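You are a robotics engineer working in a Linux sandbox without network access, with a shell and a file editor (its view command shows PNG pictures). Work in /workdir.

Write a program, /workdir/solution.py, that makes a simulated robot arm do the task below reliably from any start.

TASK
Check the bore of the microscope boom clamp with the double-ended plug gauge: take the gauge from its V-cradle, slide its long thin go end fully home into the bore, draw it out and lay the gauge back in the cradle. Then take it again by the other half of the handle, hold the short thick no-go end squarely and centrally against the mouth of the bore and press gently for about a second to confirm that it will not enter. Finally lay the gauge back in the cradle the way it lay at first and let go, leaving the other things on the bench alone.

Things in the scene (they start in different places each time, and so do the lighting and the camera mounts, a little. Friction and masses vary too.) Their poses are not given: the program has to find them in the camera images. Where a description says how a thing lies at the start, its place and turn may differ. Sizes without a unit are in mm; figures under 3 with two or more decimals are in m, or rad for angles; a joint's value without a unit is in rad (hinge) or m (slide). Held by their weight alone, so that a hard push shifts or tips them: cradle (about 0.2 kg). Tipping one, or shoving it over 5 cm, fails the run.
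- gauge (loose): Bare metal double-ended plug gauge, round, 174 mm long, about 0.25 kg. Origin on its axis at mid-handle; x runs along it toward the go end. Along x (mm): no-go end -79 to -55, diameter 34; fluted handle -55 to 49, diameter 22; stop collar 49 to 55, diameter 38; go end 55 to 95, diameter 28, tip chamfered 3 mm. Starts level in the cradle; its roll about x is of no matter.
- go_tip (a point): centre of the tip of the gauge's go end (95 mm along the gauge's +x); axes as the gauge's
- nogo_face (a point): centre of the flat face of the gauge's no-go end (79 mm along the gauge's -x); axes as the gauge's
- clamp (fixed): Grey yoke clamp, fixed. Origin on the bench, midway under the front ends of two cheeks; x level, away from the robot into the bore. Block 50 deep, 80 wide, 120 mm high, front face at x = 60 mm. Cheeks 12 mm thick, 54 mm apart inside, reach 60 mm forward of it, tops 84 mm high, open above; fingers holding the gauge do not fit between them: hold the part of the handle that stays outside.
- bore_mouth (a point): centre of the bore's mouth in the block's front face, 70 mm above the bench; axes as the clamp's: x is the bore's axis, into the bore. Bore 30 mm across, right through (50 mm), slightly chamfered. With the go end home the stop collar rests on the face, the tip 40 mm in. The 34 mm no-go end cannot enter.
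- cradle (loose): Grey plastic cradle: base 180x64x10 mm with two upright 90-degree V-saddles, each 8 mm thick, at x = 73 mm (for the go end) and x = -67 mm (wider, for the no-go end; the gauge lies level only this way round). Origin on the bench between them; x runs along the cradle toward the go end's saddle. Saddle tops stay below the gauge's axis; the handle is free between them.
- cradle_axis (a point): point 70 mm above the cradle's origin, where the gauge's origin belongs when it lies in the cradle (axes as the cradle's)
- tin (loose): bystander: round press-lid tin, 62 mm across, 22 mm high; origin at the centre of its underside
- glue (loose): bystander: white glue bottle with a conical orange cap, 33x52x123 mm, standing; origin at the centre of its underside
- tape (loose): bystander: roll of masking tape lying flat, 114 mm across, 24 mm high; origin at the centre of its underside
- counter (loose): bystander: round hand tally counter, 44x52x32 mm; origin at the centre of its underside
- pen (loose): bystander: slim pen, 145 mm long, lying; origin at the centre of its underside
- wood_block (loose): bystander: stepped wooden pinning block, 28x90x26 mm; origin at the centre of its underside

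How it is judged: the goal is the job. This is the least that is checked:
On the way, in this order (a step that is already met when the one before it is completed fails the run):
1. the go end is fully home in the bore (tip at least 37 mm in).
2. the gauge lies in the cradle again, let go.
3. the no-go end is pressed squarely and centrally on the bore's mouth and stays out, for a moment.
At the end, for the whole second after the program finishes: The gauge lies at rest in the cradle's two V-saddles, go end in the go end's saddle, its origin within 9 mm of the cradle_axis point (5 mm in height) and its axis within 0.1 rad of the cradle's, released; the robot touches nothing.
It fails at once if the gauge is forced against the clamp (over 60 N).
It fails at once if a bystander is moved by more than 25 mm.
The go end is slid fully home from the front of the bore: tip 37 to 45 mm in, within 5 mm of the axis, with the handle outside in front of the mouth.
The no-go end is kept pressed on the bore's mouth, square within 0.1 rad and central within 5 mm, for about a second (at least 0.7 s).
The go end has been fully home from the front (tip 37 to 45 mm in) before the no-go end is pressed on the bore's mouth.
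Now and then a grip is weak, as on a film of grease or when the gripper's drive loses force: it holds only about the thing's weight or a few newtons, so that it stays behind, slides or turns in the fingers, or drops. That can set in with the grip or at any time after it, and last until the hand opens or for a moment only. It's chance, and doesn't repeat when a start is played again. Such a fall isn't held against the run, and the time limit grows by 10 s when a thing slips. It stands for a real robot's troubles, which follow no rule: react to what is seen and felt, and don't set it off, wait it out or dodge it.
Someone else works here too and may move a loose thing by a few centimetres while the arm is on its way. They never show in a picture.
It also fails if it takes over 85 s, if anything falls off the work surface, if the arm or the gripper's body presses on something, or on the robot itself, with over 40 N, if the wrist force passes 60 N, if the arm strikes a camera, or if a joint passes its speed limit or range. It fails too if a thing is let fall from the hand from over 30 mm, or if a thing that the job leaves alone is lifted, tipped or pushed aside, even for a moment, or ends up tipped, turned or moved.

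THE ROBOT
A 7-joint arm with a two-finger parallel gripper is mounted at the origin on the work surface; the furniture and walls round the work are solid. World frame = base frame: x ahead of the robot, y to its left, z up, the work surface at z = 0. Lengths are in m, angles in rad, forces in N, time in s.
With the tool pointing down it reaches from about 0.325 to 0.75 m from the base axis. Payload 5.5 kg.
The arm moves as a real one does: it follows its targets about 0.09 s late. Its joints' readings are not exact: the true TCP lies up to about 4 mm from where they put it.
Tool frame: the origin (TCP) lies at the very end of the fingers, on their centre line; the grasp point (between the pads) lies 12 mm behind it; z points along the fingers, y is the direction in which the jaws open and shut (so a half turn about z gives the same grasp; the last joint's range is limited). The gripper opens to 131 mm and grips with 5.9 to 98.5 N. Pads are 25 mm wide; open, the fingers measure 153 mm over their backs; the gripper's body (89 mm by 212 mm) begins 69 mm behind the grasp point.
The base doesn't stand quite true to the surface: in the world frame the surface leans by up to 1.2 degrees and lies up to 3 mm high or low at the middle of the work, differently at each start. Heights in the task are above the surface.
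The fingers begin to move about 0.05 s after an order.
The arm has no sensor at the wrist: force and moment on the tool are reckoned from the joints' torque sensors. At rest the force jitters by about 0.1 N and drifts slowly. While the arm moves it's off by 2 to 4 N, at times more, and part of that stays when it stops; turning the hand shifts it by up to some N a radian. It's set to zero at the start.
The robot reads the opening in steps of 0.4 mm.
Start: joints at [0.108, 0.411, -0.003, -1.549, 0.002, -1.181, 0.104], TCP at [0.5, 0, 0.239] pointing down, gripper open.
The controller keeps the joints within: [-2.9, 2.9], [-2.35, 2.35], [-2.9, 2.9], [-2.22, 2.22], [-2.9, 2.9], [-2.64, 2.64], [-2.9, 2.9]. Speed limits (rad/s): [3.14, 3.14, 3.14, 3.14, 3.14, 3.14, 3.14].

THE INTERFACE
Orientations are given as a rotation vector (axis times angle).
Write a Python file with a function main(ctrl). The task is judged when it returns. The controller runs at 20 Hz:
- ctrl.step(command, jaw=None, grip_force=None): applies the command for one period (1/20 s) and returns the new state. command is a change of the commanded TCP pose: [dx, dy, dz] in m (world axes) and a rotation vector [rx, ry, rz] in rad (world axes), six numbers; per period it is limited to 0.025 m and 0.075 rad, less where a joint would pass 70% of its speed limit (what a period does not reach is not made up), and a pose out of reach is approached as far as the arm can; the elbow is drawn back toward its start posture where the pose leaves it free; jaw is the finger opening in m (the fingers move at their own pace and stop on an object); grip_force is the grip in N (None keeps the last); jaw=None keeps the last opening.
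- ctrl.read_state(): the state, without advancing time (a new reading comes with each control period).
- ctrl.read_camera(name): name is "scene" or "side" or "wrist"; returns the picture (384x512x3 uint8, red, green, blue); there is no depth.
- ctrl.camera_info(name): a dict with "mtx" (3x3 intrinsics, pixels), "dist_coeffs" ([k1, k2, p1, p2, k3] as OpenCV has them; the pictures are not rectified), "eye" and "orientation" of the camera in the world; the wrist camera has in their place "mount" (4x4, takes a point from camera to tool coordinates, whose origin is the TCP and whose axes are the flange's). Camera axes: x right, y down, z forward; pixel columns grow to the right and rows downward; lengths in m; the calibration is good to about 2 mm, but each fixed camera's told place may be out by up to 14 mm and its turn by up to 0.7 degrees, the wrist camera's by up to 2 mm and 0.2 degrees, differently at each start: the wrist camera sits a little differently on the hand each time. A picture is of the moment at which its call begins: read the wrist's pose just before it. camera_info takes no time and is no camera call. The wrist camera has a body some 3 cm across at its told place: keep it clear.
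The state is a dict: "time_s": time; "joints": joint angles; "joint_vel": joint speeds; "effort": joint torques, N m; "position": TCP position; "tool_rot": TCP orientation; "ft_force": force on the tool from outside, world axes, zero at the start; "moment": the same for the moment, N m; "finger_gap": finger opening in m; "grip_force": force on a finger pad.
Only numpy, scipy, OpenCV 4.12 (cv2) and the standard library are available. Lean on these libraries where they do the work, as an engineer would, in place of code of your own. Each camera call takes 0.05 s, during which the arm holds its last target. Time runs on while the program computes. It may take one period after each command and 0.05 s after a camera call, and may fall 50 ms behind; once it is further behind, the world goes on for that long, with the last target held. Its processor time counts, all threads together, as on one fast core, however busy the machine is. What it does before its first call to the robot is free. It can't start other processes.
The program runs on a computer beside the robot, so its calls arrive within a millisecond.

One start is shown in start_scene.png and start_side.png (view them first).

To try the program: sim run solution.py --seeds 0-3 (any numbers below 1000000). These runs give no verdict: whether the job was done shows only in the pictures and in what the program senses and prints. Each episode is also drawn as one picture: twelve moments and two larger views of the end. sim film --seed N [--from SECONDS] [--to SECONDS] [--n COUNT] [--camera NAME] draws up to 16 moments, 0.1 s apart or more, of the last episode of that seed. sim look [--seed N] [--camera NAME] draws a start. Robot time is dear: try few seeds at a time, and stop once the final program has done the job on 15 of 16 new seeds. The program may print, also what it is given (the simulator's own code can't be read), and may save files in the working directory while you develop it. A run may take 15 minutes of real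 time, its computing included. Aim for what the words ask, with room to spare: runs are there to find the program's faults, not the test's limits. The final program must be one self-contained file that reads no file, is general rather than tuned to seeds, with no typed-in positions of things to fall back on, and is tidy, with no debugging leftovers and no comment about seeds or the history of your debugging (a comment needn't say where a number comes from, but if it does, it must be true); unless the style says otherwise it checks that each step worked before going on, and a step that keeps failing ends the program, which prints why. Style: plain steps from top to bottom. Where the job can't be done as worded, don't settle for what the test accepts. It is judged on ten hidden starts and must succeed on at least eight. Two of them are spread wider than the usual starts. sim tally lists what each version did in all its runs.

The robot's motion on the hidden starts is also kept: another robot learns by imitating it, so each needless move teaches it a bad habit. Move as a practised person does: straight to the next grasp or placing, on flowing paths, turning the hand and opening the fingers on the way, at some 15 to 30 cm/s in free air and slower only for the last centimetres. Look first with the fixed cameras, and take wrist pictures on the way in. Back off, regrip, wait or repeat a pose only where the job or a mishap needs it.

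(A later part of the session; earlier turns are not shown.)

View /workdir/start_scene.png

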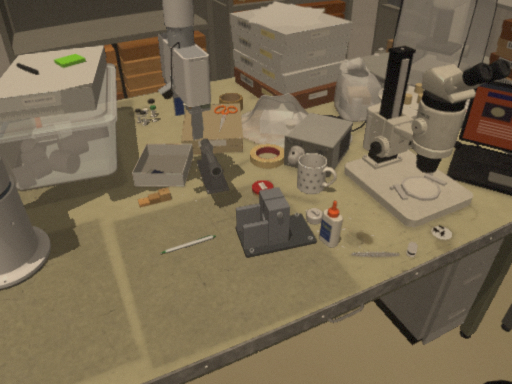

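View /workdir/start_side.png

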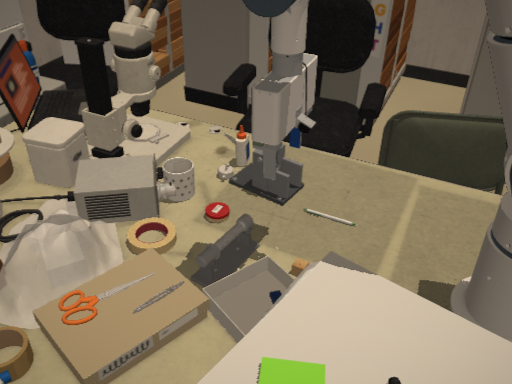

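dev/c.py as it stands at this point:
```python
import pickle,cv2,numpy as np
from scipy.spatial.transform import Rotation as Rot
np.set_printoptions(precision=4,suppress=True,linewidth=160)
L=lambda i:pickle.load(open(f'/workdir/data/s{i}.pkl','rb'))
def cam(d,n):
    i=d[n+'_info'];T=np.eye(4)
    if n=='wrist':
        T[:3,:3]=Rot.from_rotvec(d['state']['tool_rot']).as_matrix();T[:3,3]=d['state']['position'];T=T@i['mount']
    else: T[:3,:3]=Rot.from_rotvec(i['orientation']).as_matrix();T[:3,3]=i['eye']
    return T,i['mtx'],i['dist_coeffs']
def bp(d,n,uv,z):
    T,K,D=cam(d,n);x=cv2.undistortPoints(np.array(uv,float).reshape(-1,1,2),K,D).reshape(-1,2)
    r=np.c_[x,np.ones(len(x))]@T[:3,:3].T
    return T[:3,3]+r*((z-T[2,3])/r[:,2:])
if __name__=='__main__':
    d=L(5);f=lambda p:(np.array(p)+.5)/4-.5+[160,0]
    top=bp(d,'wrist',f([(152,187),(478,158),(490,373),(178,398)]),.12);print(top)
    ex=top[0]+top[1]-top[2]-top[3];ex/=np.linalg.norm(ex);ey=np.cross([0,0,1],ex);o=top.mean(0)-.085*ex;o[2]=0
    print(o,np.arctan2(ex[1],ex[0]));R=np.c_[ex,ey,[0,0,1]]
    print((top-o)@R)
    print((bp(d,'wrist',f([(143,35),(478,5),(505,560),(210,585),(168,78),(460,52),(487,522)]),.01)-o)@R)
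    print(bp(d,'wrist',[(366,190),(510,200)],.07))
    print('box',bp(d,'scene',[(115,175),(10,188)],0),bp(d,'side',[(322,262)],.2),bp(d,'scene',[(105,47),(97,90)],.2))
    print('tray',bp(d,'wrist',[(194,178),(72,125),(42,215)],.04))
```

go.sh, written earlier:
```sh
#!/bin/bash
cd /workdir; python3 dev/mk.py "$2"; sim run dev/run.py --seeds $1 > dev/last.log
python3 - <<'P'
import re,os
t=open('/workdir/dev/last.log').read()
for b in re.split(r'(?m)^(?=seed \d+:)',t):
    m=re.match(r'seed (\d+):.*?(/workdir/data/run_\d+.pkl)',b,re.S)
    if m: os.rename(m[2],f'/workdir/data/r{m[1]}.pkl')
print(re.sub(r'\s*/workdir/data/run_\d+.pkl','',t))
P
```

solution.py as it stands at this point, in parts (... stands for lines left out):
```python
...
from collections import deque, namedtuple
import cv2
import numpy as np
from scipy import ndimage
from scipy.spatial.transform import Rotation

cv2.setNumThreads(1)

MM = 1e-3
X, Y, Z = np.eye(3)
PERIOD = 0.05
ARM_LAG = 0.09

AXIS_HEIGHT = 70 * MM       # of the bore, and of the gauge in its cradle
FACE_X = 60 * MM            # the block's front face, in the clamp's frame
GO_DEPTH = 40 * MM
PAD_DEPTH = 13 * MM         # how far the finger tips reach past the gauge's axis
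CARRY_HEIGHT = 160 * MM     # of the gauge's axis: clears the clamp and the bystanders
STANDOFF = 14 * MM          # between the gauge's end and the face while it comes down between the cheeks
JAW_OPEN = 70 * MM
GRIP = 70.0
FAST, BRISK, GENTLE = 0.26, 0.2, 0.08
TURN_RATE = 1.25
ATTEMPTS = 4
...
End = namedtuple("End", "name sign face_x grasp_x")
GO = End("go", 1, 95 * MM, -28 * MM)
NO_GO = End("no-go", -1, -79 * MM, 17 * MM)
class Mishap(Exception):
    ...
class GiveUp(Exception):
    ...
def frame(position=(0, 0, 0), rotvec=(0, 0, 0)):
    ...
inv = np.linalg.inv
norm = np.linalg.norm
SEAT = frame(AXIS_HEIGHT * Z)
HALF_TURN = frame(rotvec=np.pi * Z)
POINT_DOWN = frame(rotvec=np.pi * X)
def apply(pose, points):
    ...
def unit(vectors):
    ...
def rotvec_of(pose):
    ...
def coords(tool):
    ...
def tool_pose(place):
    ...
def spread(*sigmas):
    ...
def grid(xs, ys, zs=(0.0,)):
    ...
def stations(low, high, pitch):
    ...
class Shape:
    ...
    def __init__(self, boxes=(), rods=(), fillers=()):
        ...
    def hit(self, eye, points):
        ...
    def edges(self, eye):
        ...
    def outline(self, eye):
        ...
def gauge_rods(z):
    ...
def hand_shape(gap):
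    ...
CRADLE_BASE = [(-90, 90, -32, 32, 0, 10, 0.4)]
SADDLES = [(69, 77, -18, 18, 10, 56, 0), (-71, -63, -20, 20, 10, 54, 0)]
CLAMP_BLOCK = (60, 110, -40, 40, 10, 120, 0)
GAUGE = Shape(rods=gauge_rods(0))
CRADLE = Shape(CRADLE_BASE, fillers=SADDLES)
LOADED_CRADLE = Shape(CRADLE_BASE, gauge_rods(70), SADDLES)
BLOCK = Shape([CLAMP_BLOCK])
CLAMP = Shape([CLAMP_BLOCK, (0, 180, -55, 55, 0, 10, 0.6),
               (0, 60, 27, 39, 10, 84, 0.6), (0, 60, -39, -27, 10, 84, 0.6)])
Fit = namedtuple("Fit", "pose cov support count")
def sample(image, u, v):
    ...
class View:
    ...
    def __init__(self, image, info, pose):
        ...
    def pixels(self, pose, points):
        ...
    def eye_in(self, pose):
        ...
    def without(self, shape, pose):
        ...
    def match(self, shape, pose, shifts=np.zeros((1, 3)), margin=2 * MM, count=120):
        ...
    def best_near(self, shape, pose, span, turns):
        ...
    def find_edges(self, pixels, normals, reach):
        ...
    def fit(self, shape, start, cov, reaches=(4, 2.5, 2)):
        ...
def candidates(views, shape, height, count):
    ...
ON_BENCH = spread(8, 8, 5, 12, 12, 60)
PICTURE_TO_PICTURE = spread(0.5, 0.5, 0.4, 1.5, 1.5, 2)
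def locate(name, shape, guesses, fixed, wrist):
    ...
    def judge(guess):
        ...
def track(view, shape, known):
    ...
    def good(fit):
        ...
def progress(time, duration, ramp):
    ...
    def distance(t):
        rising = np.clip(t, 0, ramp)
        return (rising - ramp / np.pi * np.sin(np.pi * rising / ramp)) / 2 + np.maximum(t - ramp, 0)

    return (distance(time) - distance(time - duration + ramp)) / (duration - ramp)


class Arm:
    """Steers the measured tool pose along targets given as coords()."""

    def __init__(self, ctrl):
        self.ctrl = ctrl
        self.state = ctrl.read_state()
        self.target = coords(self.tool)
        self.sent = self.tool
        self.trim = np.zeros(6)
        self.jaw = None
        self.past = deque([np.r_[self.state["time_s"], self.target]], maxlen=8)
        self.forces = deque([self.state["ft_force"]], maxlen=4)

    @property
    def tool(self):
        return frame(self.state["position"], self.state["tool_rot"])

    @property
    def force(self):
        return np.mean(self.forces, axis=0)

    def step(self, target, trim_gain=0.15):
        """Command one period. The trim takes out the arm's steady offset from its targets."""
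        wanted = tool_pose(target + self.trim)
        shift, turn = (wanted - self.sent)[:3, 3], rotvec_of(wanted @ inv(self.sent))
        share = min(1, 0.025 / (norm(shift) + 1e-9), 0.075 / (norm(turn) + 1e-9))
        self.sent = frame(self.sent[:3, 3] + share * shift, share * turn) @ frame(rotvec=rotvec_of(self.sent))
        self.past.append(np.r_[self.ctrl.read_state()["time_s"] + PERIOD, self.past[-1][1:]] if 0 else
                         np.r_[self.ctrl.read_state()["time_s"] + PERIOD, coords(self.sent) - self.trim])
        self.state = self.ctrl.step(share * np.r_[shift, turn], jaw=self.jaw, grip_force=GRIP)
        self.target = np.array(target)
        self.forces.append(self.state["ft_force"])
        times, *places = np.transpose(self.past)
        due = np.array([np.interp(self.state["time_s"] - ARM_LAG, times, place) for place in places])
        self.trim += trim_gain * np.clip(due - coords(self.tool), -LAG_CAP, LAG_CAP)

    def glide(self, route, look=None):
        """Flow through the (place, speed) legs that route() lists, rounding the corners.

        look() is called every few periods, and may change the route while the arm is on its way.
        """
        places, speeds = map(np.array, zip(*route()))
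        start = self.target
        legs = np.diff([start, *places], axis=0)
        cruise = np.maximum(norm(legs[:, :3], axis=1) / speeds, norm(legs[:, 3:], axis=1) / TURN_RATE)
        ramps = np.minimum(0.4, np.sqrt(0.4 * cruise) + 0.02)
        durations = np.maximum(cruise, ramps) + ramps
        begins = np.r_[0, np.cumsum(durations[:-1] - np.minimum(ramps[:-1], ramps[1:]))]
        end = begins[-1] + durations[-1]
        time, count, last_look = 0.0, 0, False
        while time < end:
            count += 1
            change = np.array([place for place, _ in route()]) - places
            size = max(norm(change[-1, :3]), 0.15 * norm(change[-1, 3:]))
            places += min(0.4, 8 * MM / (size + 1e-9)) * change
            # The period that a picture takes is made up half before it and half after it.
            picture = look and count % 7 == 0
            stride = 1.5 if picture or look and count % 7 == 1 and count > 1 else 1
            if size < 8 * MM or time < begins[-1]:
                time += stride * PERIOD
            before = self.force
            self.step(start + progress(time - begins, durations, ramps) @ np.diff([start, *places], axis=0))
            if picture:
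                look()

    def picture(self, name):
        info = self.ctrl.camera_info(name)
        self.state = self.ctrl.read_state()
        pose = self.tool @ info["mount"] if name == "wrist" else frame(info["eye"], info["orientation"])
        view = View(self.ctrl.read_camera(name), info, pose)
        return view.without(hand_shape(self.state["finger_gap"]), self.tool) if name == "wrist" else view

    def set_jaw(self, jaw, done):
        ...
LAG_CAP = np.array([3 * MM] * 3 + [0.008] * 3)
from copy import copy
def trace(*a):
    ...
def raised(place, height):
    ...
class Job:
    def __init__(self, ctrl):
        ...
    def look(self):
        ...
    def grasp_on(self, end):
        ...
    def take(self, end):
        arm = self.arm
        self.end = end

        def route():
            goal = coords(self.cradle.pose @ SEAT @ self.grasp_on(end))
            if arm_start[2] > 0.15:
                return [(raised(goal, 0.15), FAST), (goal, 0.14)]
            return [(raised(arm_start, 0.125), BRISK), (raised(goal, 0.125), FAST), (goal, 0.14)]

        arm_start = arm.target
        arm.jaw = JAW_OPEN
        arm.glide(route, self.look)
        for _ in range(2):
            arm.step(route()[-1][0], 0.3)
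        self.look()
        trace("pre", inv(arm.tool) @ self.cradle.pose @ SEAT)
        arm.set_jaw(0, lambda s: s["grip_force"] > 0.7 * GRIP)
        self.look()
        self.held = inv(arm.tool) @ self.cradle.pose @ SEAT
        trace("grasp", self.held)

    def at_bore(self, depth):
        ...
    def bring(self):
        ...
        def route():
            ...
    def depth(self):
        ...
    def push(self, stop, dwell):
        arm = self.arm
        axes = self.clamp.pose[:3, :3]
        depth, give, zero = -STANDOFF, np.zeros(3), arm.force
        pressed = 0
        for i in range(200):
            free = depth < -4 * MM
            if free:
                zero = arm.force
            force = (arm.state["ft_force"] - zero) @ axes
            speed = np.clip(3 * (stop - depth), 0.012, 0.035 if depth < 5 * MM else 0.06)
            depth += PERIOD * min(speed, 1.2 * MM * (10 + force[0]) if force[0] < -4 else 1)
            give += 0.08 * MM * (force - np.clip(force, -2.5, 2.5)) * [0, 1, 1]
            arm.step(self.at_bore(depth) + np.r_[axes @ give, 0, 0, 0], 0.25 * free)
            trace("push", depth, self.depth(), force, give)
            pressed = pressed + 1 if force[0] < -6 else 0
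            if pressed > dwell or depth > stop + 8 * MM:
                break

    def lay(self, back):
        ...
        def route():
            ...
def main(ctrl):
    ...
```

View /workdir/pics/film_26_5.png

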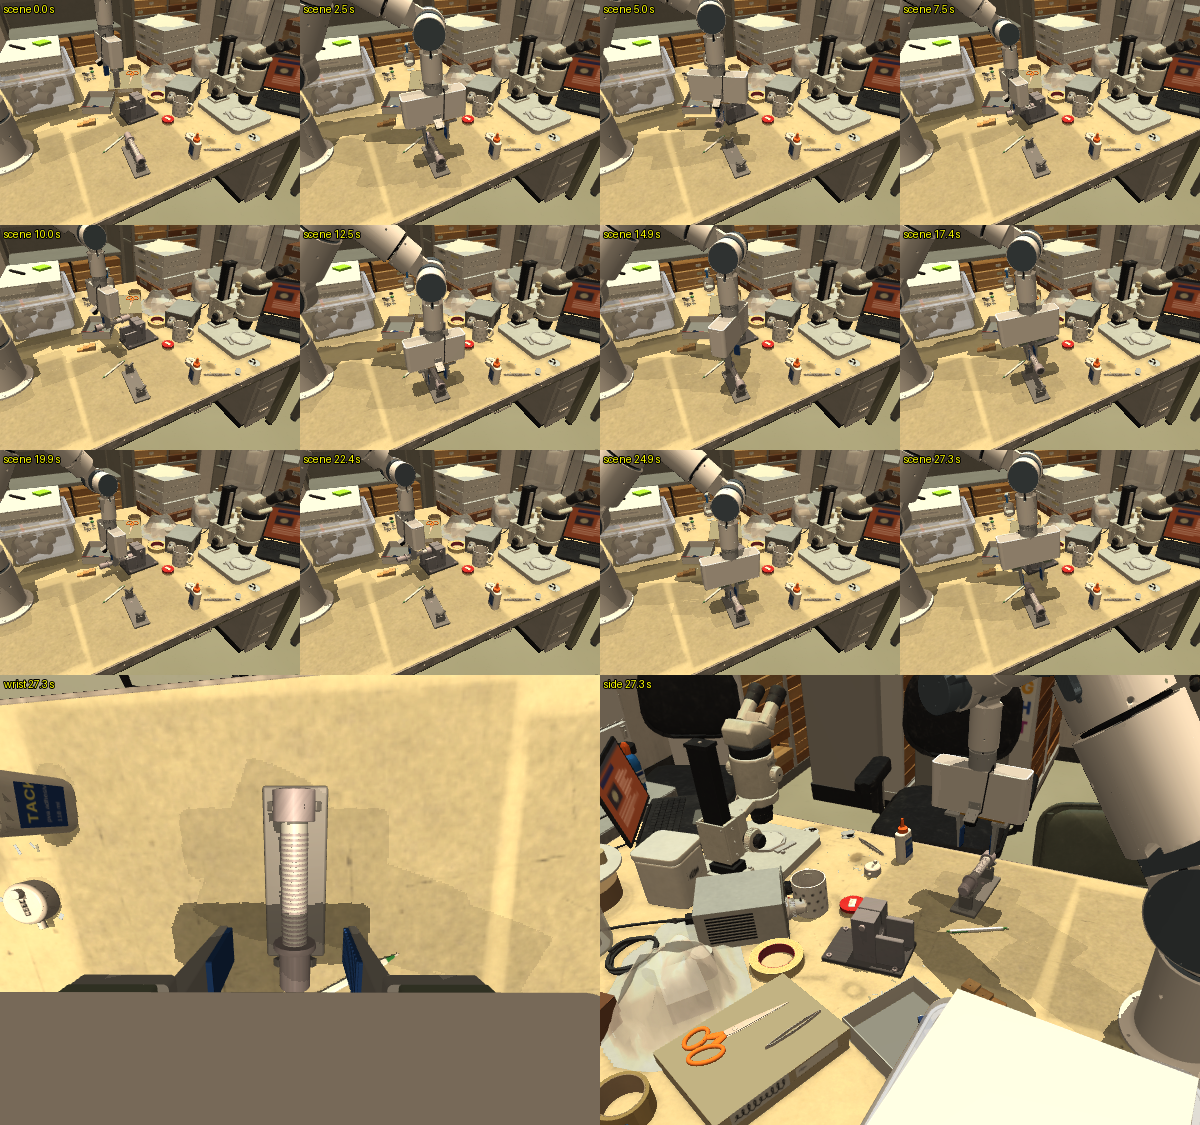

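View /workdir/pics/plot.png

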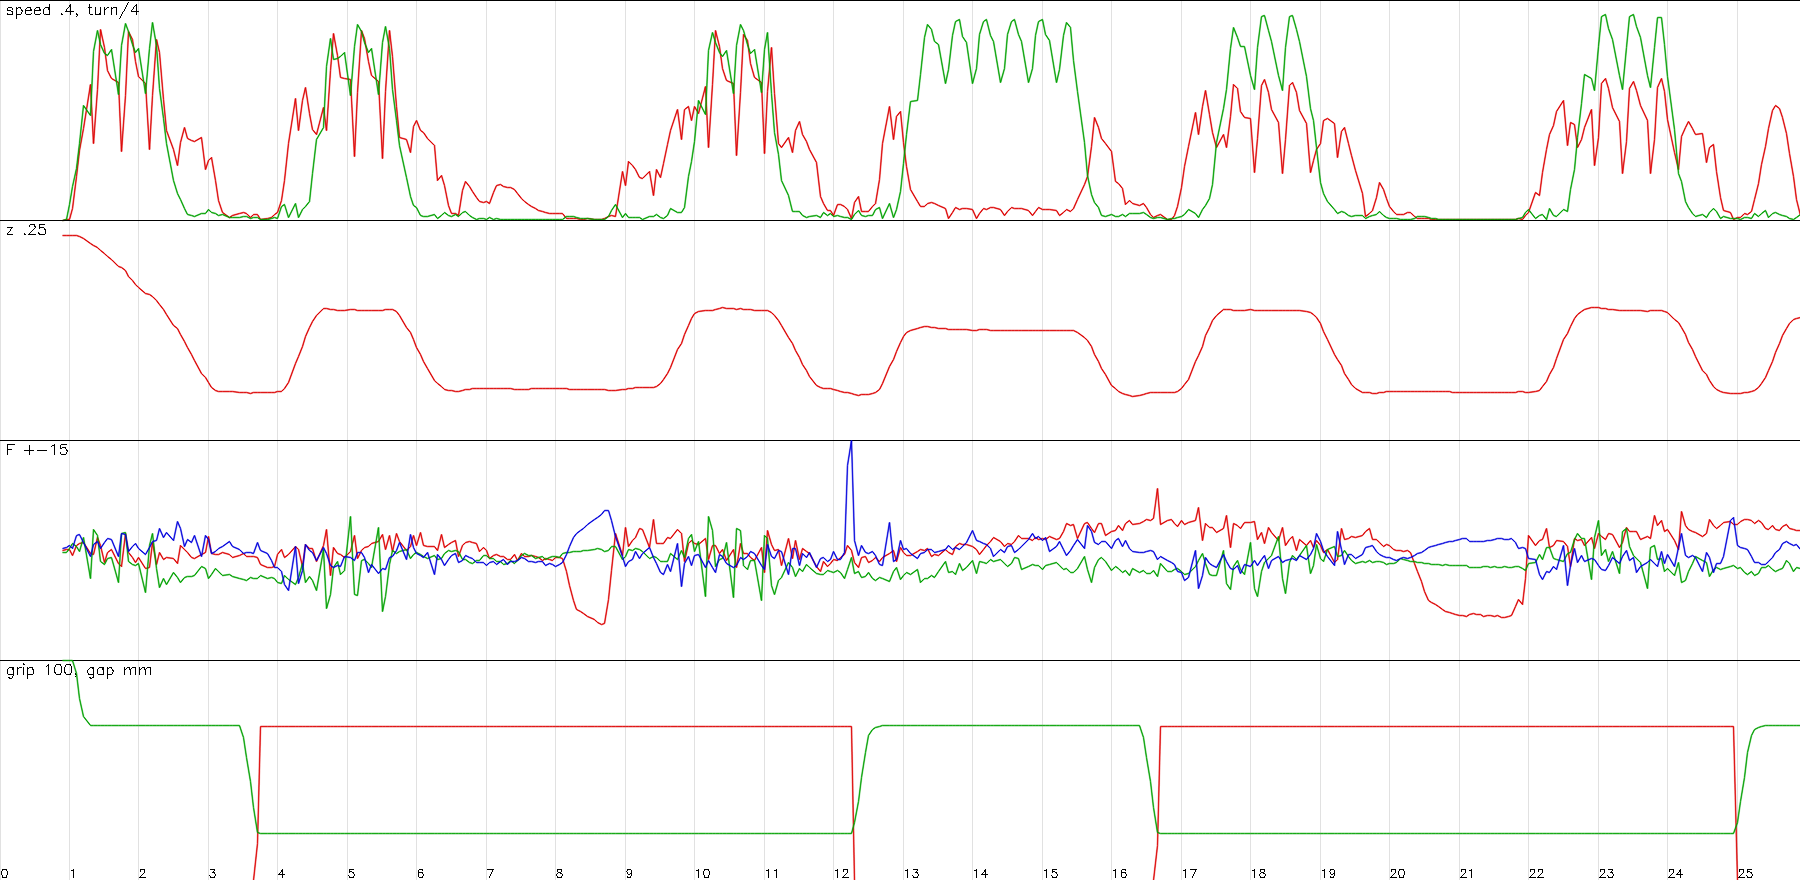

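```bash
cd /workdir/dev; cat > idn.py <<'E'
from c import *
Lg=pickle.load(open(f'/workdir/data/r5.pkl','rb'));S=Lg['steps']
t=np.array([s[2]['time_s'] for s in S]);P=np.array([s[2]['position'] for s in S]);C=np.cumsum([s[0][:3] for s in S],0)
F=np.array([s[2]['ft_force'] for s in S])
ok=~(((t>8)&(t<9))|((t>20)&(t<22.2)))&(t>2)
def held(tt): return C[np.clip(np.searchsorted(t,tt+.01)-1,0,None)]
for n in (3,4,6):
  for a in range(3):
    A=np.c_[np.stack([held(t-.05*k)[:,a]-C[:,a] for k in range(1,n+1)],1),np.ones(len(t))]
    w=np.linalg.lstsq(A[ok],(P-C)[ok,a],rcond=None)[0];print(n,a,1-w[:-1].sum(),w,((P-C)[:,a]-A@w)[ok].std()*1e3)
E
python3 idn.py
```

```text
3 0 -0.6418727584209913 [ 1.2272  0.5666 -0.1519  0.5002] 1.8705066564411033
3 1 0.0239555491273592 [0.2511 0.6416 0.0833 0.0002] 1.273500300329695
3 2 -0.22107170116384722 [0.5834 0.6049 0.0328 0.2397] 1.7470907638011814
4 0 -0.6691652873069116 [ 1.1169  0.6637  0.1032 -0.2147  0.5002] 1.8667882142411547
4 1 -0.04691749299935433 [ 0.2663  0.6555  0.3121 -0.187   0.0002] 1.1318561438423023
4 2 -0.22603651060669838 [ 0.4788  0.6717  0.2424 -0.1669  0.2397] 1.6935529126282551
6 0 -0.5998631221283817 [ 0.9969  0.4653  0.1553  0.1739  0.0741 -0.2657  0.5002] 1.8568064757776266
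6 1 -0.06499671216481762 [ 0.264   0.6373  0.3192 -0.0586 -0.075  -0.0219  0.0003] 1.0851165607460975
6 2 -0.1432446359513322 [ 0.3371  0.6123  0.3085 -0.0118 -0.0503 -0.0525  0.2397] 1.6715388010110868
```

```bash
cd /workdir/dev; cat >> idn.py <<'E'
E=(P-(.25*held(t-.05)+.65*held(t-.1)+.1*held(t-.15)));E=(E-[.5,0,.239])*1e3
V=np.gradient(P,t,axis=0)
np.set_printoptions(precision=1)
for i in range(0,len(t),3): print('%.2f'%t[i],E[i],(V[i]*1e3).round(),F[i])
E
python3 idn.py | tail -n +10 | head -150
```

```text
0.90 [-4.2  0.9 -6.1] [0. 0. 0.] [-0.1 -0.4  0.2]
1.05 [-3.7  1.7 -5.6] [ 15. -47.  -2.] [-0.8  0.9  0.2]
1.20 [-1.9  0.3 -4.7] [ -24. -184.  -52.] [1.1 1.7 1. ]
1.40 [-0.7  0.2 -3.3] [ -17. -282.  -66.] [1.7 2.  1.1]
1.55 [-1.6 -2.6 -0.9] [ -24. -253.  -71.] [-0.4 -1.1  1.5]
1.75 [-2.1 -2.9 -1.5] [  12. -167.  -54.] [-2.2  2.2  2.3]
1.90 [-4.7 -0.9 -2.9] [ -52. -287.  -95.] [-1.  -2.   0.5]
2.10 [-6.1 -0.9 -3.4] [  -1. -162.  -43.] [-2.6 -5.8 -0.6]
2.25 [-2.6  0.1 -2.6] [ -43. -299.  -95.] [-1.9 -2.5  1.3]
2.40 [-5.6 -1.  -4.3] [  -3.  -94. -114.] [-1.1 -4.7  2.4]
2.60 [ 2.3  0.8 -1.6] [  17.   25. -147.] [ 0.6 -4.5  3. ]
2.75 [ 1.3  2.1 -2.4] [ -12.   -9. -144.] [-1.  -3.7  1. ]
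2.95 [ 0.4  1.7 -3.4] [  6. -22. -97.] [-0.3 -2.5  2. ]
3.10 [-0.6  0.8 -1.9] [-17.  -7. -51.] [-0.7 -2.5 -0.2]
3.30 [-0.6 -0.3 -0.6] [ 0.  6. -2.] [-0.7 -3.3  1.2]
3.50 [-1.2  0.7 -0.8] [-7.  8. -9.] [-0.4 -4.1 -0.5]
3.65 [-1.2  0.5 -1. ] [ 8. -6.  3.] [-0.9 -3.9 -0.5]
3.85 [-0.5  0.2 -0.8] [ 4. -1.  1.] [-2.4 -3.9 -0.4]
4.00 [ 0.3  0.2 -1.3] [-11.   9.  16.] [-0.6 -4.5 -2.4]
4.15 [-3.   2.2 -3.8] [  5.  -9. 165.] [-0.6 -4.  -5.6]
4.35 [-2.4  0.8 -0.9] [ -8.  -3. 226.] [-2.3 -1.8 -2.8]
4.50 [-0.1 -0.7  0.2] [  5.  81. 136.] [ 0.2 -4.2 -0.3]
4.70 [2.7 1.4 1.1] [-48. 210.  -8.] [ 2.8 -8.  -0.5]
4.85 [1.7 3.  0. ] [ -8. 279.  -3.] [-0.5 -1.5 -2.1]
5.05 [2.7 3.5 0.7] [ -7. 161.  -1.] [-0.2  4.6 -1. ]
5.20 [1.7 2.3 0.4] [ -9. 337.  -2.] [-0.1 -1.5 -0.3]
5.35 [2.4 4.  0.7] [ -8. 259.   1.] [ 0.9 -2.4 -1.9]
5.55 [1.8 1.7 1.4] [ -5. 288.  14.] [ 0.1 -6.4 -2.6]
5.70 [5.2 5.2 4. ] [  0. 162. -66.] [ 2.3 -0.5 -0.1]
5.90 [3.8 0.6 1.8] [   1.  -39. -140.] [ 0.5 -1.2  2.1]
6.05 [ 3.1 -1.1  2.2] [   1.   11. -161.] [ 2.4 -0.6 -0.8]
6.25 [ 2.3 -0.9  2.3] [ -5.   7. -93.] [ 0.5 -0.8 -3.4]
6.40 [ 1.4 -0.3  0.9] [-11.  11. -42.] [ 0.3 -0.4 -2.1]
6.55 [0.4 0.8 0. ] [ 6.  2. -4.] [ 1.2 -0.  -0.4]
6.70 [-0.1  0.  -0.2] [63.  0. 17.] [ 1.1 -1.3 -0.8]
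6.85 [ 0.5  0.2 -0.3] [37.  3.  1.] [ 0.8 -1.4 -1.7]
7.00 [ 0.2  0.1 -0.7] [32.  2. -1.] [-0.1 -0.7 -2.1]
7.15 [ 0.7  0.1 -0.5] [63.  5.  0.] [-0.6 -1.6 -2. ]
7.30 [ 0.9  0.2 -0.7] [58.  5. -1.] [-1.4 -1.8 -1.9]
7.45 [ 0.7  0.1 -0.7] [43.  3. -1.] [-1.4 -1.4 -1.4]
7.60 [ 0.3  0.  -0.7] [26.  2.  1.] [-0.9 -0.7 -1.6]
7.75 [ 0.1  0.  -0.6] [16.  1.  0.] [-1.1 -1.1 -1.6]
7.90 [ 0.   0.  -0.5] [12.  1.  0.] [-1.3 -1.  -1.8]
8.05 [ 0.1  0.  -0.5] [12.  1. -0.] [-1.  -1.  -1.9]
8.20 [-1.1 -0.1 -0.7] [-0. -0. -2.] [-4.9 -0.3  0.5]
8.35 [-2.5 -0.2 -1. ] [-0. -0. -1.] [-8.4 -0.2  2.7]
8.55 [-2.9 -0.3 -1.6] [-0. -0. -1.] [-9.4  0.   4.1]
8.70 [-2.8 -0.3 -2. ] [-1.  0. -4.] [-10.   -0.2   5.3]
8.85 [ 1.2 -0.2 -2.9] [-32.  -4.   7.] [2.2 0.5 1.8]
9.05 [-0.9  0.6 -2.1] [-102.   -7.   13.] [ 0.5  0.  -1.5]
9.20 [-1.  -0.2 -0.6] [-76.  -5.   4.] [ 2.9  0.1 -1.2]
9.40 [-1.2  0.  -0.4] [-66.  -5.  12.] [ 4.1 -0.9 -1.1]
9.55 [-0.3  0.   0.3] [-38.   0. 113.] [ 0.9 -1.6 -3.3]
9.75 [-1.8  1.1  0.1] [ -1.   1. 164.] [ 2.8 -1.3  0.9]
9.90 [-2.1  2.3  1. ] [ 33. -53. 178.] [ 0.9  1.6 -0.9]
10.05 [-1.8 -1.1  1.3] [   9. -204.   43.] [ 0.7  1.2 -0.6]
10.25 [-2.1 -0.5  0.6] [  29. -294.    7.] [ 0.6  2.7 -2.4]
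10.40 [-1.7 -3.3  3.3] [  18. -264.    4.] [ 0.1 -1.2 -0.9]
10.60 [-2.8 -3.5  3. ] [  29. -171.    0.] [-2.4  2.9 -2.1]
10.75 [-1.6 -2.5  3.5] [   7. -306.   -9.] [-0.5 -2.6 -0.8]
10.95 [-3.2 -2.9  2.6] [   4. -164.   -1.] [ 0.4 -6.8 -2.2]
11.10 [-1.  -1.7  3.2] [ -10. -264.  -54.] [ 0.7 -4.9 -0.9]
11.25 [-4.7 -1.6  1.6] [  13.  -27. -129.] [-2.1 -3.8 -0.3]
11.45 [2.4 0.2 1.7] [  -4.    9. -170.] [ 1.3 -3.6  0.2]
11.60 [1.1 1.1 0.7] [ -13.   -9. -134.] [-0.2 -1.9 -1.1]
11.80 [-0.3  0.8 -0.7] [  3. -11. -32.] [-2.9 -3.3 -1.2]
11.95 [ 0.2 -1.3  0.5] [  1. -12.  -2.] [-1.9 -2.9 -1.3]
12.10 [-0.3 -0.4 -0.1] [ -5.   9. -25.] [-1.1 -3.  -1.3]
12.25 [-0.2 -0.1  0.2] [-10.   5. -13.] [-0.1 -1.  17. ]
12.40 [-2.1  0.8 -1.3] [12. -6.  6.] [-1.1 -3.8  0.6]
12.55 [-0.2  0.3 -1.6] [ 1.  6. 17.] [-1.4 -3.9 -0.2]
12.70 [-2.8  1.9 -3.5] [ 13. -11. 160.] [-1.1 -3.9 -2.1]
12.90 [-1.5  0.5 -0.4] [  2.  -2. 191.] [-1.5 -2.4 -1.3]
13.05 [ 0.9 -0.7  0.8] [-1. 12. 75.] [-0.7 -3.1  0.1]
13.25 [ 1.1 -0.5  2.3] [ 1. 13. 17.] [ 0.  -4.4 -0.5]
13.40 [0.5 0.1 3.3] [-10.  27. -13.] [-0.9 -3.4  0.1]
13.60 [0.3 0.9 2.8] [ 2.  8. -4.] [ 0.  -1.6  0.1]
13.75 [0.4 0.7 3.1] [ 5. 19. -4.] [ 0.5 -3.3  0.4]
13.90 [0.4 0.9 2.9] [ 6. 19. -4.] [ 0.7 -2.4  1. ]
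14.10 [1.2 0.4 2.9] [10. 13.  2.] [-0.7 -1.6  1.1]
14.25 [1.9 0.3 2.8] [-3. 23. -3.] [ 1.1 -1.3  0.2]
14.45 [2.  0.5 2.6] [-3. 11.  2.] [ 0.5 -1.8 -0.3]
14.60 [2.1 0.4 2.7] [-0. 21. -1.] [ 1.2 -1.1 -0.4]
14.80 [2.3 0.7 2.3] [-0. 11.  1.] [ 1.6 -2.3  1.4]
14.95 [2.2 0.7 2.6] [ 2. 21.  1.] [ 1.4 -2.1  1.8]
15.10 [2.2 0.7 2.3] [ 2. 19. -1.] [ 1.9 -2.  -0.2]
15.30 [2.2 0.7 2.4] [-0. 16.  2.] [ 2.5 -2.7  0.1]
15.45 [2.3 0.6 2.2] [ -3.  19. -22.] [ 3.5 -3.1  0.6]
15.65 [ 4.1 -2.   3.4] [ -10.  -22. -102.] [ 3.7 -2.7  3.3]
15.80 [3.6 0.9 2.1] [  -2.   25. -155.] [ 3.6 -1.2  0.7]
16.00 [2.8 1.  2.3] [-12.  -4. -88.] [ 2.5 -2.8  0.3]
16.15 [1.3 0.3 0.7] [-15.   1. -40.] [ 2.6 -3.   0.5]
16.30 [-1.3  0.7 -3.1] [-6.  4. -8.] [ 3.4 -2.5 -0.2]
16.50 [-0.3 -0.2 -1.1] [ 8. -3. 14.] [ 4.1 -3.3 -0.2]
16.65 [ 0.3 -0.  -0.7] [-0.  2. -0.] [ 8.3 -3.6 -1.3]
16.85 [-0.2  0.1 -0.7] [-3. -0.  4.] [ 4.2 -2.9 -1.7]
17.00 [ 0.2 -0.3 -0.6] [-3.  5. 77.] [ 4.1 -2.9 -3.1]
17.20 [-1.9  0.1  0.2] [ 12.  -1. 168.] [ 4.  -2.2 -0. ]
17.35 [-1.9  0.3  1.6] [ 22.  -7. 212.] [ 3.7 -1.9 -1. ]
17.50 [-0.9 -2.   2. ] [ 23.  76. 105.] [ 2.4 -3.5 -2.4]
17.70 [-2.3 -2.2  1.2] [-20. 212. -13.] [ 0.4 -5.4 -2.5]
17.85 [-0.3  0.3  1.3] [ 12. 192.   2.] [ 3.  -2.7 -3.3]
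18.05 [0.4 0.5 1.9] [-10. 116.  -5.] [ 3.9 -5.2 -1.4]
18.20 [-0.3 -0.4  1.5] [ 17. 243.   1.] [ 0.8 -1.7 -0.8]
18.40 [ 0.6 -0.2  2.2] [  7. 116.  -1.] [ 1.3  1.9 -0.8]
18.55 [-0.1 -1.8  1.8] [ 14. 247.  -2.] [ 1.4 -1.6 -1.4]
18.70 [ 0.8 -0.1  2.2] [ 13. 191.  -2.] [ 1.4 -0.8 -0.8]
18.90 [ 2.3 -2.4  3.9] [ 29.  98. -57.] [ 0.4 -2.1  0.2]
19.05 [ 3.6 -0.   3.5] [ -15.   41. -177.] [-0.3 -1.6 -0.1]
19.25 [2.4 0.6 0.6] [  22.  -10. -134.] [-1.3 -0.8  2.5]
19.40 [2.5 1.  1.3] [  -9.   -7. -128.] [ 1.6 -0.9 -0.6]
19.60 [ 1.1 -0.7  0.7] [ -2.  -6. -20.] [ 2.  -1.6 -0.7]
19.75 [-0.9 -0.3  0.1] [12. 11. -4.] [ 1.4 -1.7  0.7]
19.90 [ 0.7  0.2 -0.2] [47.  4.  9.] [ 0.5 -1.7 -0.9]
20.05 [ 0.2 -0.  -0.5] [12. -2.  2.] [ 0.1 -1.8 -1.3]
20.20 [-0.  -0.  -0.6] [11.  2.  1.] [-0.1 -1.3 -1.1]
20.35 [-0.2  0.  -0.6] [ 4. -0. -2.] [-1.8 -1.6 -0.8]
20.50 [-1.9 -0.2 -1. ] [ 0. -1. -3.] [-5.7 -1.8 -0.1]
20.65 [-3.  -0.4 -1.2] [-0. -0. -1.] [-7.4 -2.   0.6]
20.80 [-3.4 -0.4 -1.3] [ 0. -0. -0.] [-8.4 -2.   1. ]
20.95 [-3.6 -0.5 -1.3] [-0.  0. -0.] [-8.7 -2.1  1.3]
21.10 [-3.7 -0.4 -1.3] [-0. -0. -0.] [-9.  -2.1  1.5]
21.25 [-3.8 -0.5 -1.4] [-0. -0. -0.] [-8.8 -2.4  1.2]
21.40 [-3.8 -0.5 -1.4] [-0.  0. -0.] [-9.  -2.3  1.3]
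21.55 [-3.9 -0.5 -1.4] [0. 0. 0.] [-9.  -2.4  1.6]
21.70 [-3.9 -0.5 -1.4] [ 0. -0. -0.] [-9.1 -2.4  1.4]
21.85 [-3.8 -0.5 -1.3] [0. 0. 2.] [-6.8 -2.3  0.3]
22.00 [-0.2 -0.  -2.7] [-18.   3.  -6.] [ 2.  -1.9 -1.2]
22.20 [ 0.   0.2 -1.4] [-21.  -3. 105.] [ 1.4 -1.3 -4. ]
22.35 [-3.7 -0.4 -0.2] [ -6.  -2. 183.] [ 0.6 -1.2 -2.2]
22.55 [-1.2 -0.1  2.3] [-24.  -9. 154.] [ 0.5 -0.5 -4.9]
22.70 [-0.3  2.3  0.8] [   5. -101.   88.] [ 1.3  2.3 -1.8]
22.90 [0.1 0.3 3.2] [ -13. -131.    4.] [ 1.7 -4.  -1.2]
23.05 [0.4 1.8 2.8] [ -19. -251.  -10.] [ 1.8 -0.7 -2.6]
23.20 [-0.4 -0.1  2.5] [ -16. -196.  -11.] [ 2.2 -0.3 -1.1]
23.40 [1.1 2.9 2.5] [   3. -191.    1.] [ 3.   3.  -0.1]
23.55 [0.4 0.6 2.5] [ -21. -221.   -5.] [ 2.5 -1.2 -3.1]
23.75 [-0.3  0.2  2.1] [  11. -113.    4.] [ 1.5  0.4 -1.3]
23.90 [1.3 1.3 2.5] [ -25. -244.   -7.] [ 4.  -1.1 -0.2]
24.10 [-1.8  1.9  1.4] [  4. -69. -72.] [ 1.3 -3.5 -2.3]
24.25 [ 2.  -2.8  2.8] [ -13.    4. -171.] [ 3.3 -4.2 -0.7]
24.40 [1.9 0.  1.2] [  -0.   13. -156.] [ 2.3 -0.9 -1. ]
24.60 [ 2.6 -0.2  1.1] [  -7.   -2. -131.] [ 4.1 -3.6 -1. ]
24.75 [-0.3  0.9 -0.9] [ -2.  -7. -25.] [ 3.4 -2.6 -1.8]
24.95 [-0.8 -0.  -2.4] [ 0.  0. -2.] [ 3.5 -2.2  4.4]
25.10 [-0.7  0.2 -1.8] [ 6. -1.  9.] [ 4.2 -3.1  0.2]
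25.25 [ 0.1 -0.2 -0.9] [12. -4. 50.] [ 3.6 -3.5 -1.7]
25.40 [-2.8  1.1 -0.3] [-24.  12. 147.] [ 2.9 -2.4 -2. ]
25.55 [-2.3  0.6  1.2] [ 18.  -8. 205.] [ 2.8 -3.  -0.3]
25.70 [-1.4  0.1  1.7] [  9.  -3. 139.] [ 3.4 -1.5  1.1]
```

```bash
cd /workdir; python3 - <<'E'
s=open('solution.py').read()
a=s.index('class Arm:');b=s.index('    def picture(self')
s=s[:a]+'''class Arm:
    """Steers the tool along targets given as coords()."""

    def __init__(self, ctrl):
        self.ctrl = ctrl
        self.state = ctrl.read_state()
        self.target = np.array(START)
        self.sent = tool_pose(self.target)
        self.jaw = None
        self.forces = deque([self.state["ft_force"]], maxlen=4)

    @property
    def tool(self):
        return frame(self.state["position"], self.state["tool_rot"])

    @property
    def force(self):
        return np.mean(self.forces, axis=0)

    def step(self, target, g=0):
        wanted = tool_pose(target)
        shift, turn = (wanted - self.sent)[:3, 3], rotvec_of(wanted @ inv(self.sent))
        share = min(1, 0.025 / (norm(shift) + 1e-9), 0.075 / (norm(turn) + 1e-9))
        self.sent = frame(self.sent[:3, 3] + share * shift, share * turn) @ frame(rotvec=rotvec_of(self.sent))
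        self.state = self.ctrl.step(share * np.r_[shift, turn], jaw=self.jaw, grip_force=GRIP)
        self.target = np.array(target)
        self.forces.append(self.state["ft_force"])

    def glide(self, route, look=None):
        places, speeds = map(np.array, zip(*route()))
        start = self.target
        legs = np.diff([start, *places], axis=0)
        cruise = np.maximum(norm(legs[:, :3], axis=1) / speeds, norm(legs[:, 3:], axis=1) / TURN_RATE)
        ramps = np.minimum(0.4, np.sqrt(0.4 * cruise) + 0.02)
        durations = np.maximum(cruise, ramps) + ramps
        overlaps = np.minimum(ramps[:-1], ramps[1:])
        begins = np.r_[0, np.cumsum(durations[:-1] - overlaps)]
        end = begins[-1] + durations[-1]
        moments = deque([*(begins[1:] + 0.6 * overlaps), end - 0.15] if look else [])
        time = 0.0
        while time < end:
            change = np.array([place for place, _ in route()]) - places
            size = max(norm(change[-1, :3]), 0.15 * norm(change[-1, 3:]))
            places += min(0.4, 8 * MM / (size + 1e-9)) * change
            if size < 8 * MM or time < begins[-1]:
                time += PERIOD
            self.step(start + progress(time - begins, durations, ramps) @ np.diff([start, *places], axis=0))
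            if moments and time >= moments[0]:
                moments.popleft()
                look()

'''+s[b:]
s=s.replace('ARM_LAG = 0.09','START = (0.5, 0, 0.239, 0, 0, 0)')
s=s.replace('''            give += 0.08''','''            give -= 0.25 * free * self.depth() * [0, 1, 1]
            give += 0.08''')
s=s.replace('''        self.look()
        trace("pre"''','''        trace("pre"''')
open('solution.py','w').write(s)
E
dev/go.sh 0-3; dev/go.sh 6-7; dev/go.sh 11-12; cat > dev/sum.py <<'E'
import sys;sys.path.insert(0,'/workdir')
from c import *
np.set_printoptions(precision=1,suppress=True,linewidth=220)
for k in sys.argv[1:]:
    Lg=pickle.load(open(f'/workdir/data/r{k}.pkl','rb'));T=Lg['trace'];print('== seed',k)
    S=[s for s in Lg['steps'] if s[1]==0];g=[(round(s[2]['time_s'],2),round(s[2]['grip_force']),round(s[2]['finger_gap']*1e3,1)) for s in S if s[2]['finger_gap']<.03 and(s[2]['grip_force']<60 or s[2]['finger_gap']<.019)]
    print(' grip',g[:14])
    H=[t for t in T if t[1]=='held']
    print(' pitch',[int(Rot.from_matrix((np.linalg.inv(t[3])@t[2])[:3,:3]).as_rotvec()[1]*1e3) for t in H])
    print(' dx',np.array([(np.linalg.inv(t[3])@t[2])[0,3]*1e3 for t in H]));print(' su',[int(t[4][2]*100) for t in H])
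    for t in T:
        if t[1]=='moved': print(' moved',t[0],t[2][0][:3,3]*1e3)
    P=[t for t in T if t[1]=='push']
    for grp in np.split(np.arange(len(P)),np.flatnonzero(np.diff([t[0] for t in P])>1)+1):
        if len(grp):
            F=np.array([P[i][4] for i in grp]);print(' push end',P[grp[-1]][3]*1e3,F[-1],'give',P[grp[-1]][5]*1e3,'maxF before',abs(F[:-8]).max(0))
    D=[t for t in T if t[1]=='down']
    for a,b in zip(D,D[1:]+[(99,)]):
        if b[0]-a[0]>1: print(' down',a[2]*1e3,a[3])
E
cd dev; python3 sum.py 0 1 2 3 6 7 11 12
```

```text
seed 0: ran (28.62 s, 0.72 s of it while the program computed)
  peaks (forces smoothed over 0.04 s; joint_speed as a share of its limit): {'wrist_N': 12.37, 'joint_speed': 0.5}
  printed:
seed 1: ran (28.73 s, 0.68 s of it while the program computed)
  peaks (forces smoothed over 0.04 s; joint_speed as a share of its limit): {'wrist_N': 10.21, 'joint_speed': 0.48}
  printed:
seed 2: ran (27.02 s, 0.72 s of it while the program computed)
  peaks (forces smoothed over 0.04 s; joint_speed as a share of its limit): {'wrist_N': 14.34, 'joint_speed': 0.53}
  printed:
seed 3: ran (27.52 s, 0.72 s of it while the program computed)
  peaks (forces smoothed over 0.04 s; joint_speed as a share of its limit): {'wrist_N': 25.68, 'joint_speed': 0.5}
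  printed:
seed 0 drawn, picture: /workdir/pics/film_30_0.png
seed 1 drawn, picture: /workdir/pics/film_30_1.png
seed 2 drawn, picture: /workdir/pics/film_30_2.png
seed 3 drawn, picture: /workdir/pics/film_30_3.png
4 run

seed 6: ran (26.37 s, 0.82 s of it while the program computed)
  peaks (forces smoothed over 0.04 s; joint_speed as a share of its limit): {'wrist_N': 18.12, 'joint_speed': 0.48}
  printed:
seed 7: ran (28.42 s, 0.78 s of it while the program computed)
  peaks (forces smoothed over 0.04 s; joint_speed as a share of its limit): {'wrist_N': 12.8, 'joint_speed': 0.47}
  printed:
seed 6 drawn, picture: /workdir/pics/film_32_6.png
seed 7 drawn, picture: /workdir/pics/film_32_7.png
2 run

seed 11: ran (27.74 s, 0.69 s of it while the program computed)
  peaks (forces smoothed over 0.04 s; joint_speed as a share of its limit): {'wrist_N': 11.95, 'joint_speed': 0.48}
  printed:
seed 12: ran (27.24 s, 0.74 s of it while the program computed)
  peaks (forces smoothed over 0.04 s; joint_speed as a share of its limit): {'wrist_N': 16.48, 'joint_speed': 0.51}
  printed:
seed 11 drawn, picture: /workdir/pics/film_34_11.png
seed 12 drawn, picture: /workdir/pics/film_34_12.png
2 run

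== seed 0
 grip [(3.77, 15, 21.4), (17.88, 17, 21.4)]
 pitch [8, 13, 23, -1, 22, 17, 10, 10, -5, -14, -19, -17, -8, -14, -14]
 dx [ 0.   0.2  0.2  0.2  0.1  0.2  0.   0.1 -0.7  0.4  0.7  0.7  0.4  0.7  0.7]
 su [80, 86, 86, 90, 84, 79, 87, 84, 84, 94, 94, 100, 86, 97, 97]
 push end [40.1 -0.4 -2.4] [-9.4  0.3  5.5] give [ 0.  -0.2  0.8] maxF before [2.1 1.  1.5]
 push end [ 0.6 -0.6 -1.8] [-9.9  1.8  1.9] give [ 0.  -0.2  0.4] maxF before [9.7 1.7 2.2]
 down [ 0.  -0.  -0.2] [-2.1  1.1  9.9]
 down [-0.1  0.1 -0.7] [-0.4  1.3 10.7]
== seed 1
 grip [(3.63, 20, 21.4), (17.58, 17, 21.4)]
 pitch [15, 19, 22, 0, 23, 14, 14, 12, 0, -10, -13, -11, 4, -2, -3]
 dx [-0.3 -0.8 -0.8 -1.  -0.9 -0.8 -0.3 -0.1 -0.1 -0.9 -0.3 -0.3 -1.  -0.2 -0.1]
 su [54, 56, 60, 59, 65, 56, 50, 48, 50, 49, 51, 47, 55, 57, 44]
 moved 2.2833 [ 591.9 -204.7    0.1]
 moved 4.4833 [ 589.6 -201.4    1. ]
 moved 5.8833 [ 591.2 -205.3    1.9]
 moved 11.8833 [ 589.7 -201.6    2.3]
 moved 13.9333 [ 587.1 -200.7    1.3]
 push end [41.9  0.1 -1.6] [-9.3 -1.4  4.5] give [0.  0.4 0.8] maxF before [2.8 2.1 1.3]
 push end [-0.1 -0.3 -1.6] [-9.9  0.7  2.6] give [ 0.  -0.1  0.9] maxF before [9.8 0.9 2.8]
 down [-0.   0.3 -1. ] [-0.6  1.5 11.3]
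 down [-0.1  0.1  0.1] [ 1.4  1.4 10.5]
== seed 2
 grip [(3.47, 16, 21.4), (3.67, 43, 21.4), (3.72, 37, 21.4), (3.77, 37, 21.4), (3.82, 37, 21.4), (3.87, 37, 21.4), (14.97, 16, 21.4)]
 pitch [23, 0, 15, 5, 29, 28, 8, 27, 0, 1, -4, -1, 4, 0, 2]
 dx [-1.5 -0.8 -0.6 -0.7 -1.4 -1.4  0.3 -0.7  0.1 -0.3 -0.1 -0.2 -0.3 -0.   0. ]
 su [50, 57, 51, 44, 50, 54, 41, 47, 90, 88, 88, 83, 86, 92, 71]
 moved 4.3167 [ 520.6 -223.6   -0.1]
 moved 5.9167 [ 521.8 -222.9   -6.6]
 push end [ 2.9 -0.3 -3.4] [-13.    0.1   2. ] give [ 0.  -0.4 -0.2] maxF before [1.4 0.8 1.3]
 push end [ 0.3 -0.3 -1.9] [-10.    0.6   1.3] give [ 0.  -0.2  0.3] maxF before [9.7 0.9 1.4]
 down [ 0.2 -1.   6.2] [0.  2.1 4. ]
 down [-0.2 -0.3 -1.5] [-1.   0.7  9.2]
== seed 3
 grip [(3.77, 15, 21.4), (5.82, 52, 21.1), (16.12, 16, 21.4)]
 pitch [10, 7, 6, 8, 10, 9, 2, 11, -5, -11, -3, -3, -10, -6, -7]
 dx [ 0.  -0.1  0.9  0.7  0.9  0.8  0.6  0.1 -0.7 -0.7 -0.9 -0.8 -1.2 -0.8 -0.6]
 su [76, 72, 56, 57, 39, 38, 35, 29, 78, 91, 85, 83, 91, 87, 87]
 push end [ 1.4 -0.2 -3.3] [-14.9  -1.    2.8] give [ 0.  -0.2  0.3] maxF before [1.1 1.  1. ]
 push end [-0.7 -0.4 -1.4] [-9.9  1.2  2.6] give [ 0.  -0.3  0.7] maxF before [9.7 1.4 2.9]
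 down [-1.1 -0.   2.1] [-2.1  2.5 14.9]
 down [0.  0.5 0.2] [-3.6  3.9 14.6]
== seed 6
 grip [(3.56, 16, 21.4), (15.61, 16, 21.4)]
 pitch [-11, 13, 12, 10, -7, -14, 2, -4, -6, -2, 1, 0, 7, -7, -3]
 dx [-0.2 -0.8 -0.7 -0.9 -0.3 -0.2 -0.3 -0.1 -0.6 -0.9 -0.8 -0.6 -1.  -0.6 -0.7]
 su [44, 78, 57, 49, 55, 61, 46, 29, 62, 69, 60, 48, 57, 65, 60]
 moved 7.2583 [ 547.3 -130.2    5.6]
 push end [-1.9 -1.9 -2.3] [-9.9 -2.3  3. ] give [ 0.   2.6 -0.4] maxF before [1.2 2.3 1.5]
 push end [-4.3 -1.4 -0.7] [-9.7 -0.5  2.7] give [0.  2.9 1. ] maxF before [9.1 2.2 3.8]
 down [-0.2  0.4  1.7] [-2.2  1.6 14.5]
 down [-0.2  0.  -1.3] [-0.1  1.7 12.4]
== seed 7
 grip [(4.03, 16, 21.4), (18.27, 17, 21.4)]
 pitch [0, 4, 12, 3, 4, 12, 7, 5, -6, -11, -8, 0, -8, -7, 4]
 dx [ 0.8  0.3 -0.2  0.   0.5 -0.   0.9  0.2 -0.3  0.7 -0.2  0.5 -0.   0.  -0.4]
 su [43, 58, 52, 80, 55, 54, 42, 44, 45, 65, 42, 44, 67, 50, 40]
 push end [47.  -0.2  0.2] [-1.1 -1.  -1. ] give [ 0.  -0.1  0.7] maxF before [1.1 2.4 2. ]
 push end [-4.9 -2.3 -1.9] [-9.8  2.6 -0.1] give [ 0.  -0.7  1. ] maxF before [9.4 2.7 0.8]
 down [0.6 0.8 1.7] [-1.5  1.5 13.3]
 down [-0.1 -0.1  0.9] [-1.2  2.3  9.6]
== seed 11
 grip [(3.84, 16, 21.4), (16.34, 16, 21.4)]
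 pitch [1, 9, 14, 13, 4, 4, 3, 4, 5, 0, -16, -17, 5, 3, 5]
 dx [-0.  -0.5 -0.4 -0.9  0.   0.1 -0.  -0.   0.6  1.   1.4  1.4  0.8 -0.4 -0.4]
 su [49, 55, 54, 85, 48, 44, 58, 58, 77, 86, 84, 78, 70, 74, 74]
 push end [ 6.4  0.  -2.7] [-12.   -1.7   7.1] give [0.  0.1 1.2] maxF before [1.8 0.6 0.6]
 push end [ 1.6  0.1 -1.7] [-10.   -0.    1.5] give [ 0.  -0.1  0.1] maxF before [9.8 0.7 1.5]
 down [-0.2  0.1  0.4] [-0.1  0.9 11.5]
 down [ 0.3  0.4 -0.1] [-0.3  0.1  5.3]
== seed 12
 grip [(3.48, 15, 21.4), (15.83, 16, 21.4)]
 pitch [12, 0, 4, 0, 11, 10, 8, 11, -5, -3, -3, -9, 3, -7, -3]
 dx [ 0.1 -0.1  0.1 -0.1  0.1  0.   0.   0.1  0.3 -0.4  0.2  0.2 -0.5  0.3  0.3]
 su [67, 54, 65, 60, 70, 72, 70, 59, 74, 43, 67, 60, 56, 75, 62]
 push end [ 3.6  0.5 -2.1] [-12.7   3.8   7.8] give [0.  0.3 2.6] maxF before [0.9 0.5 1.3]
 push end [ 0.  -0.7 -1.5] [-10.    0.7   2.1] give [ 0.  -0.5  0.7] maxF before [9.7 0.8 2. ]
 down [-0.2 -0.1 -0.8] [-3.8 -0.7 13.5]
 down [-0.1  0.1 -1. ] [1.4 0.6 4.6]
```

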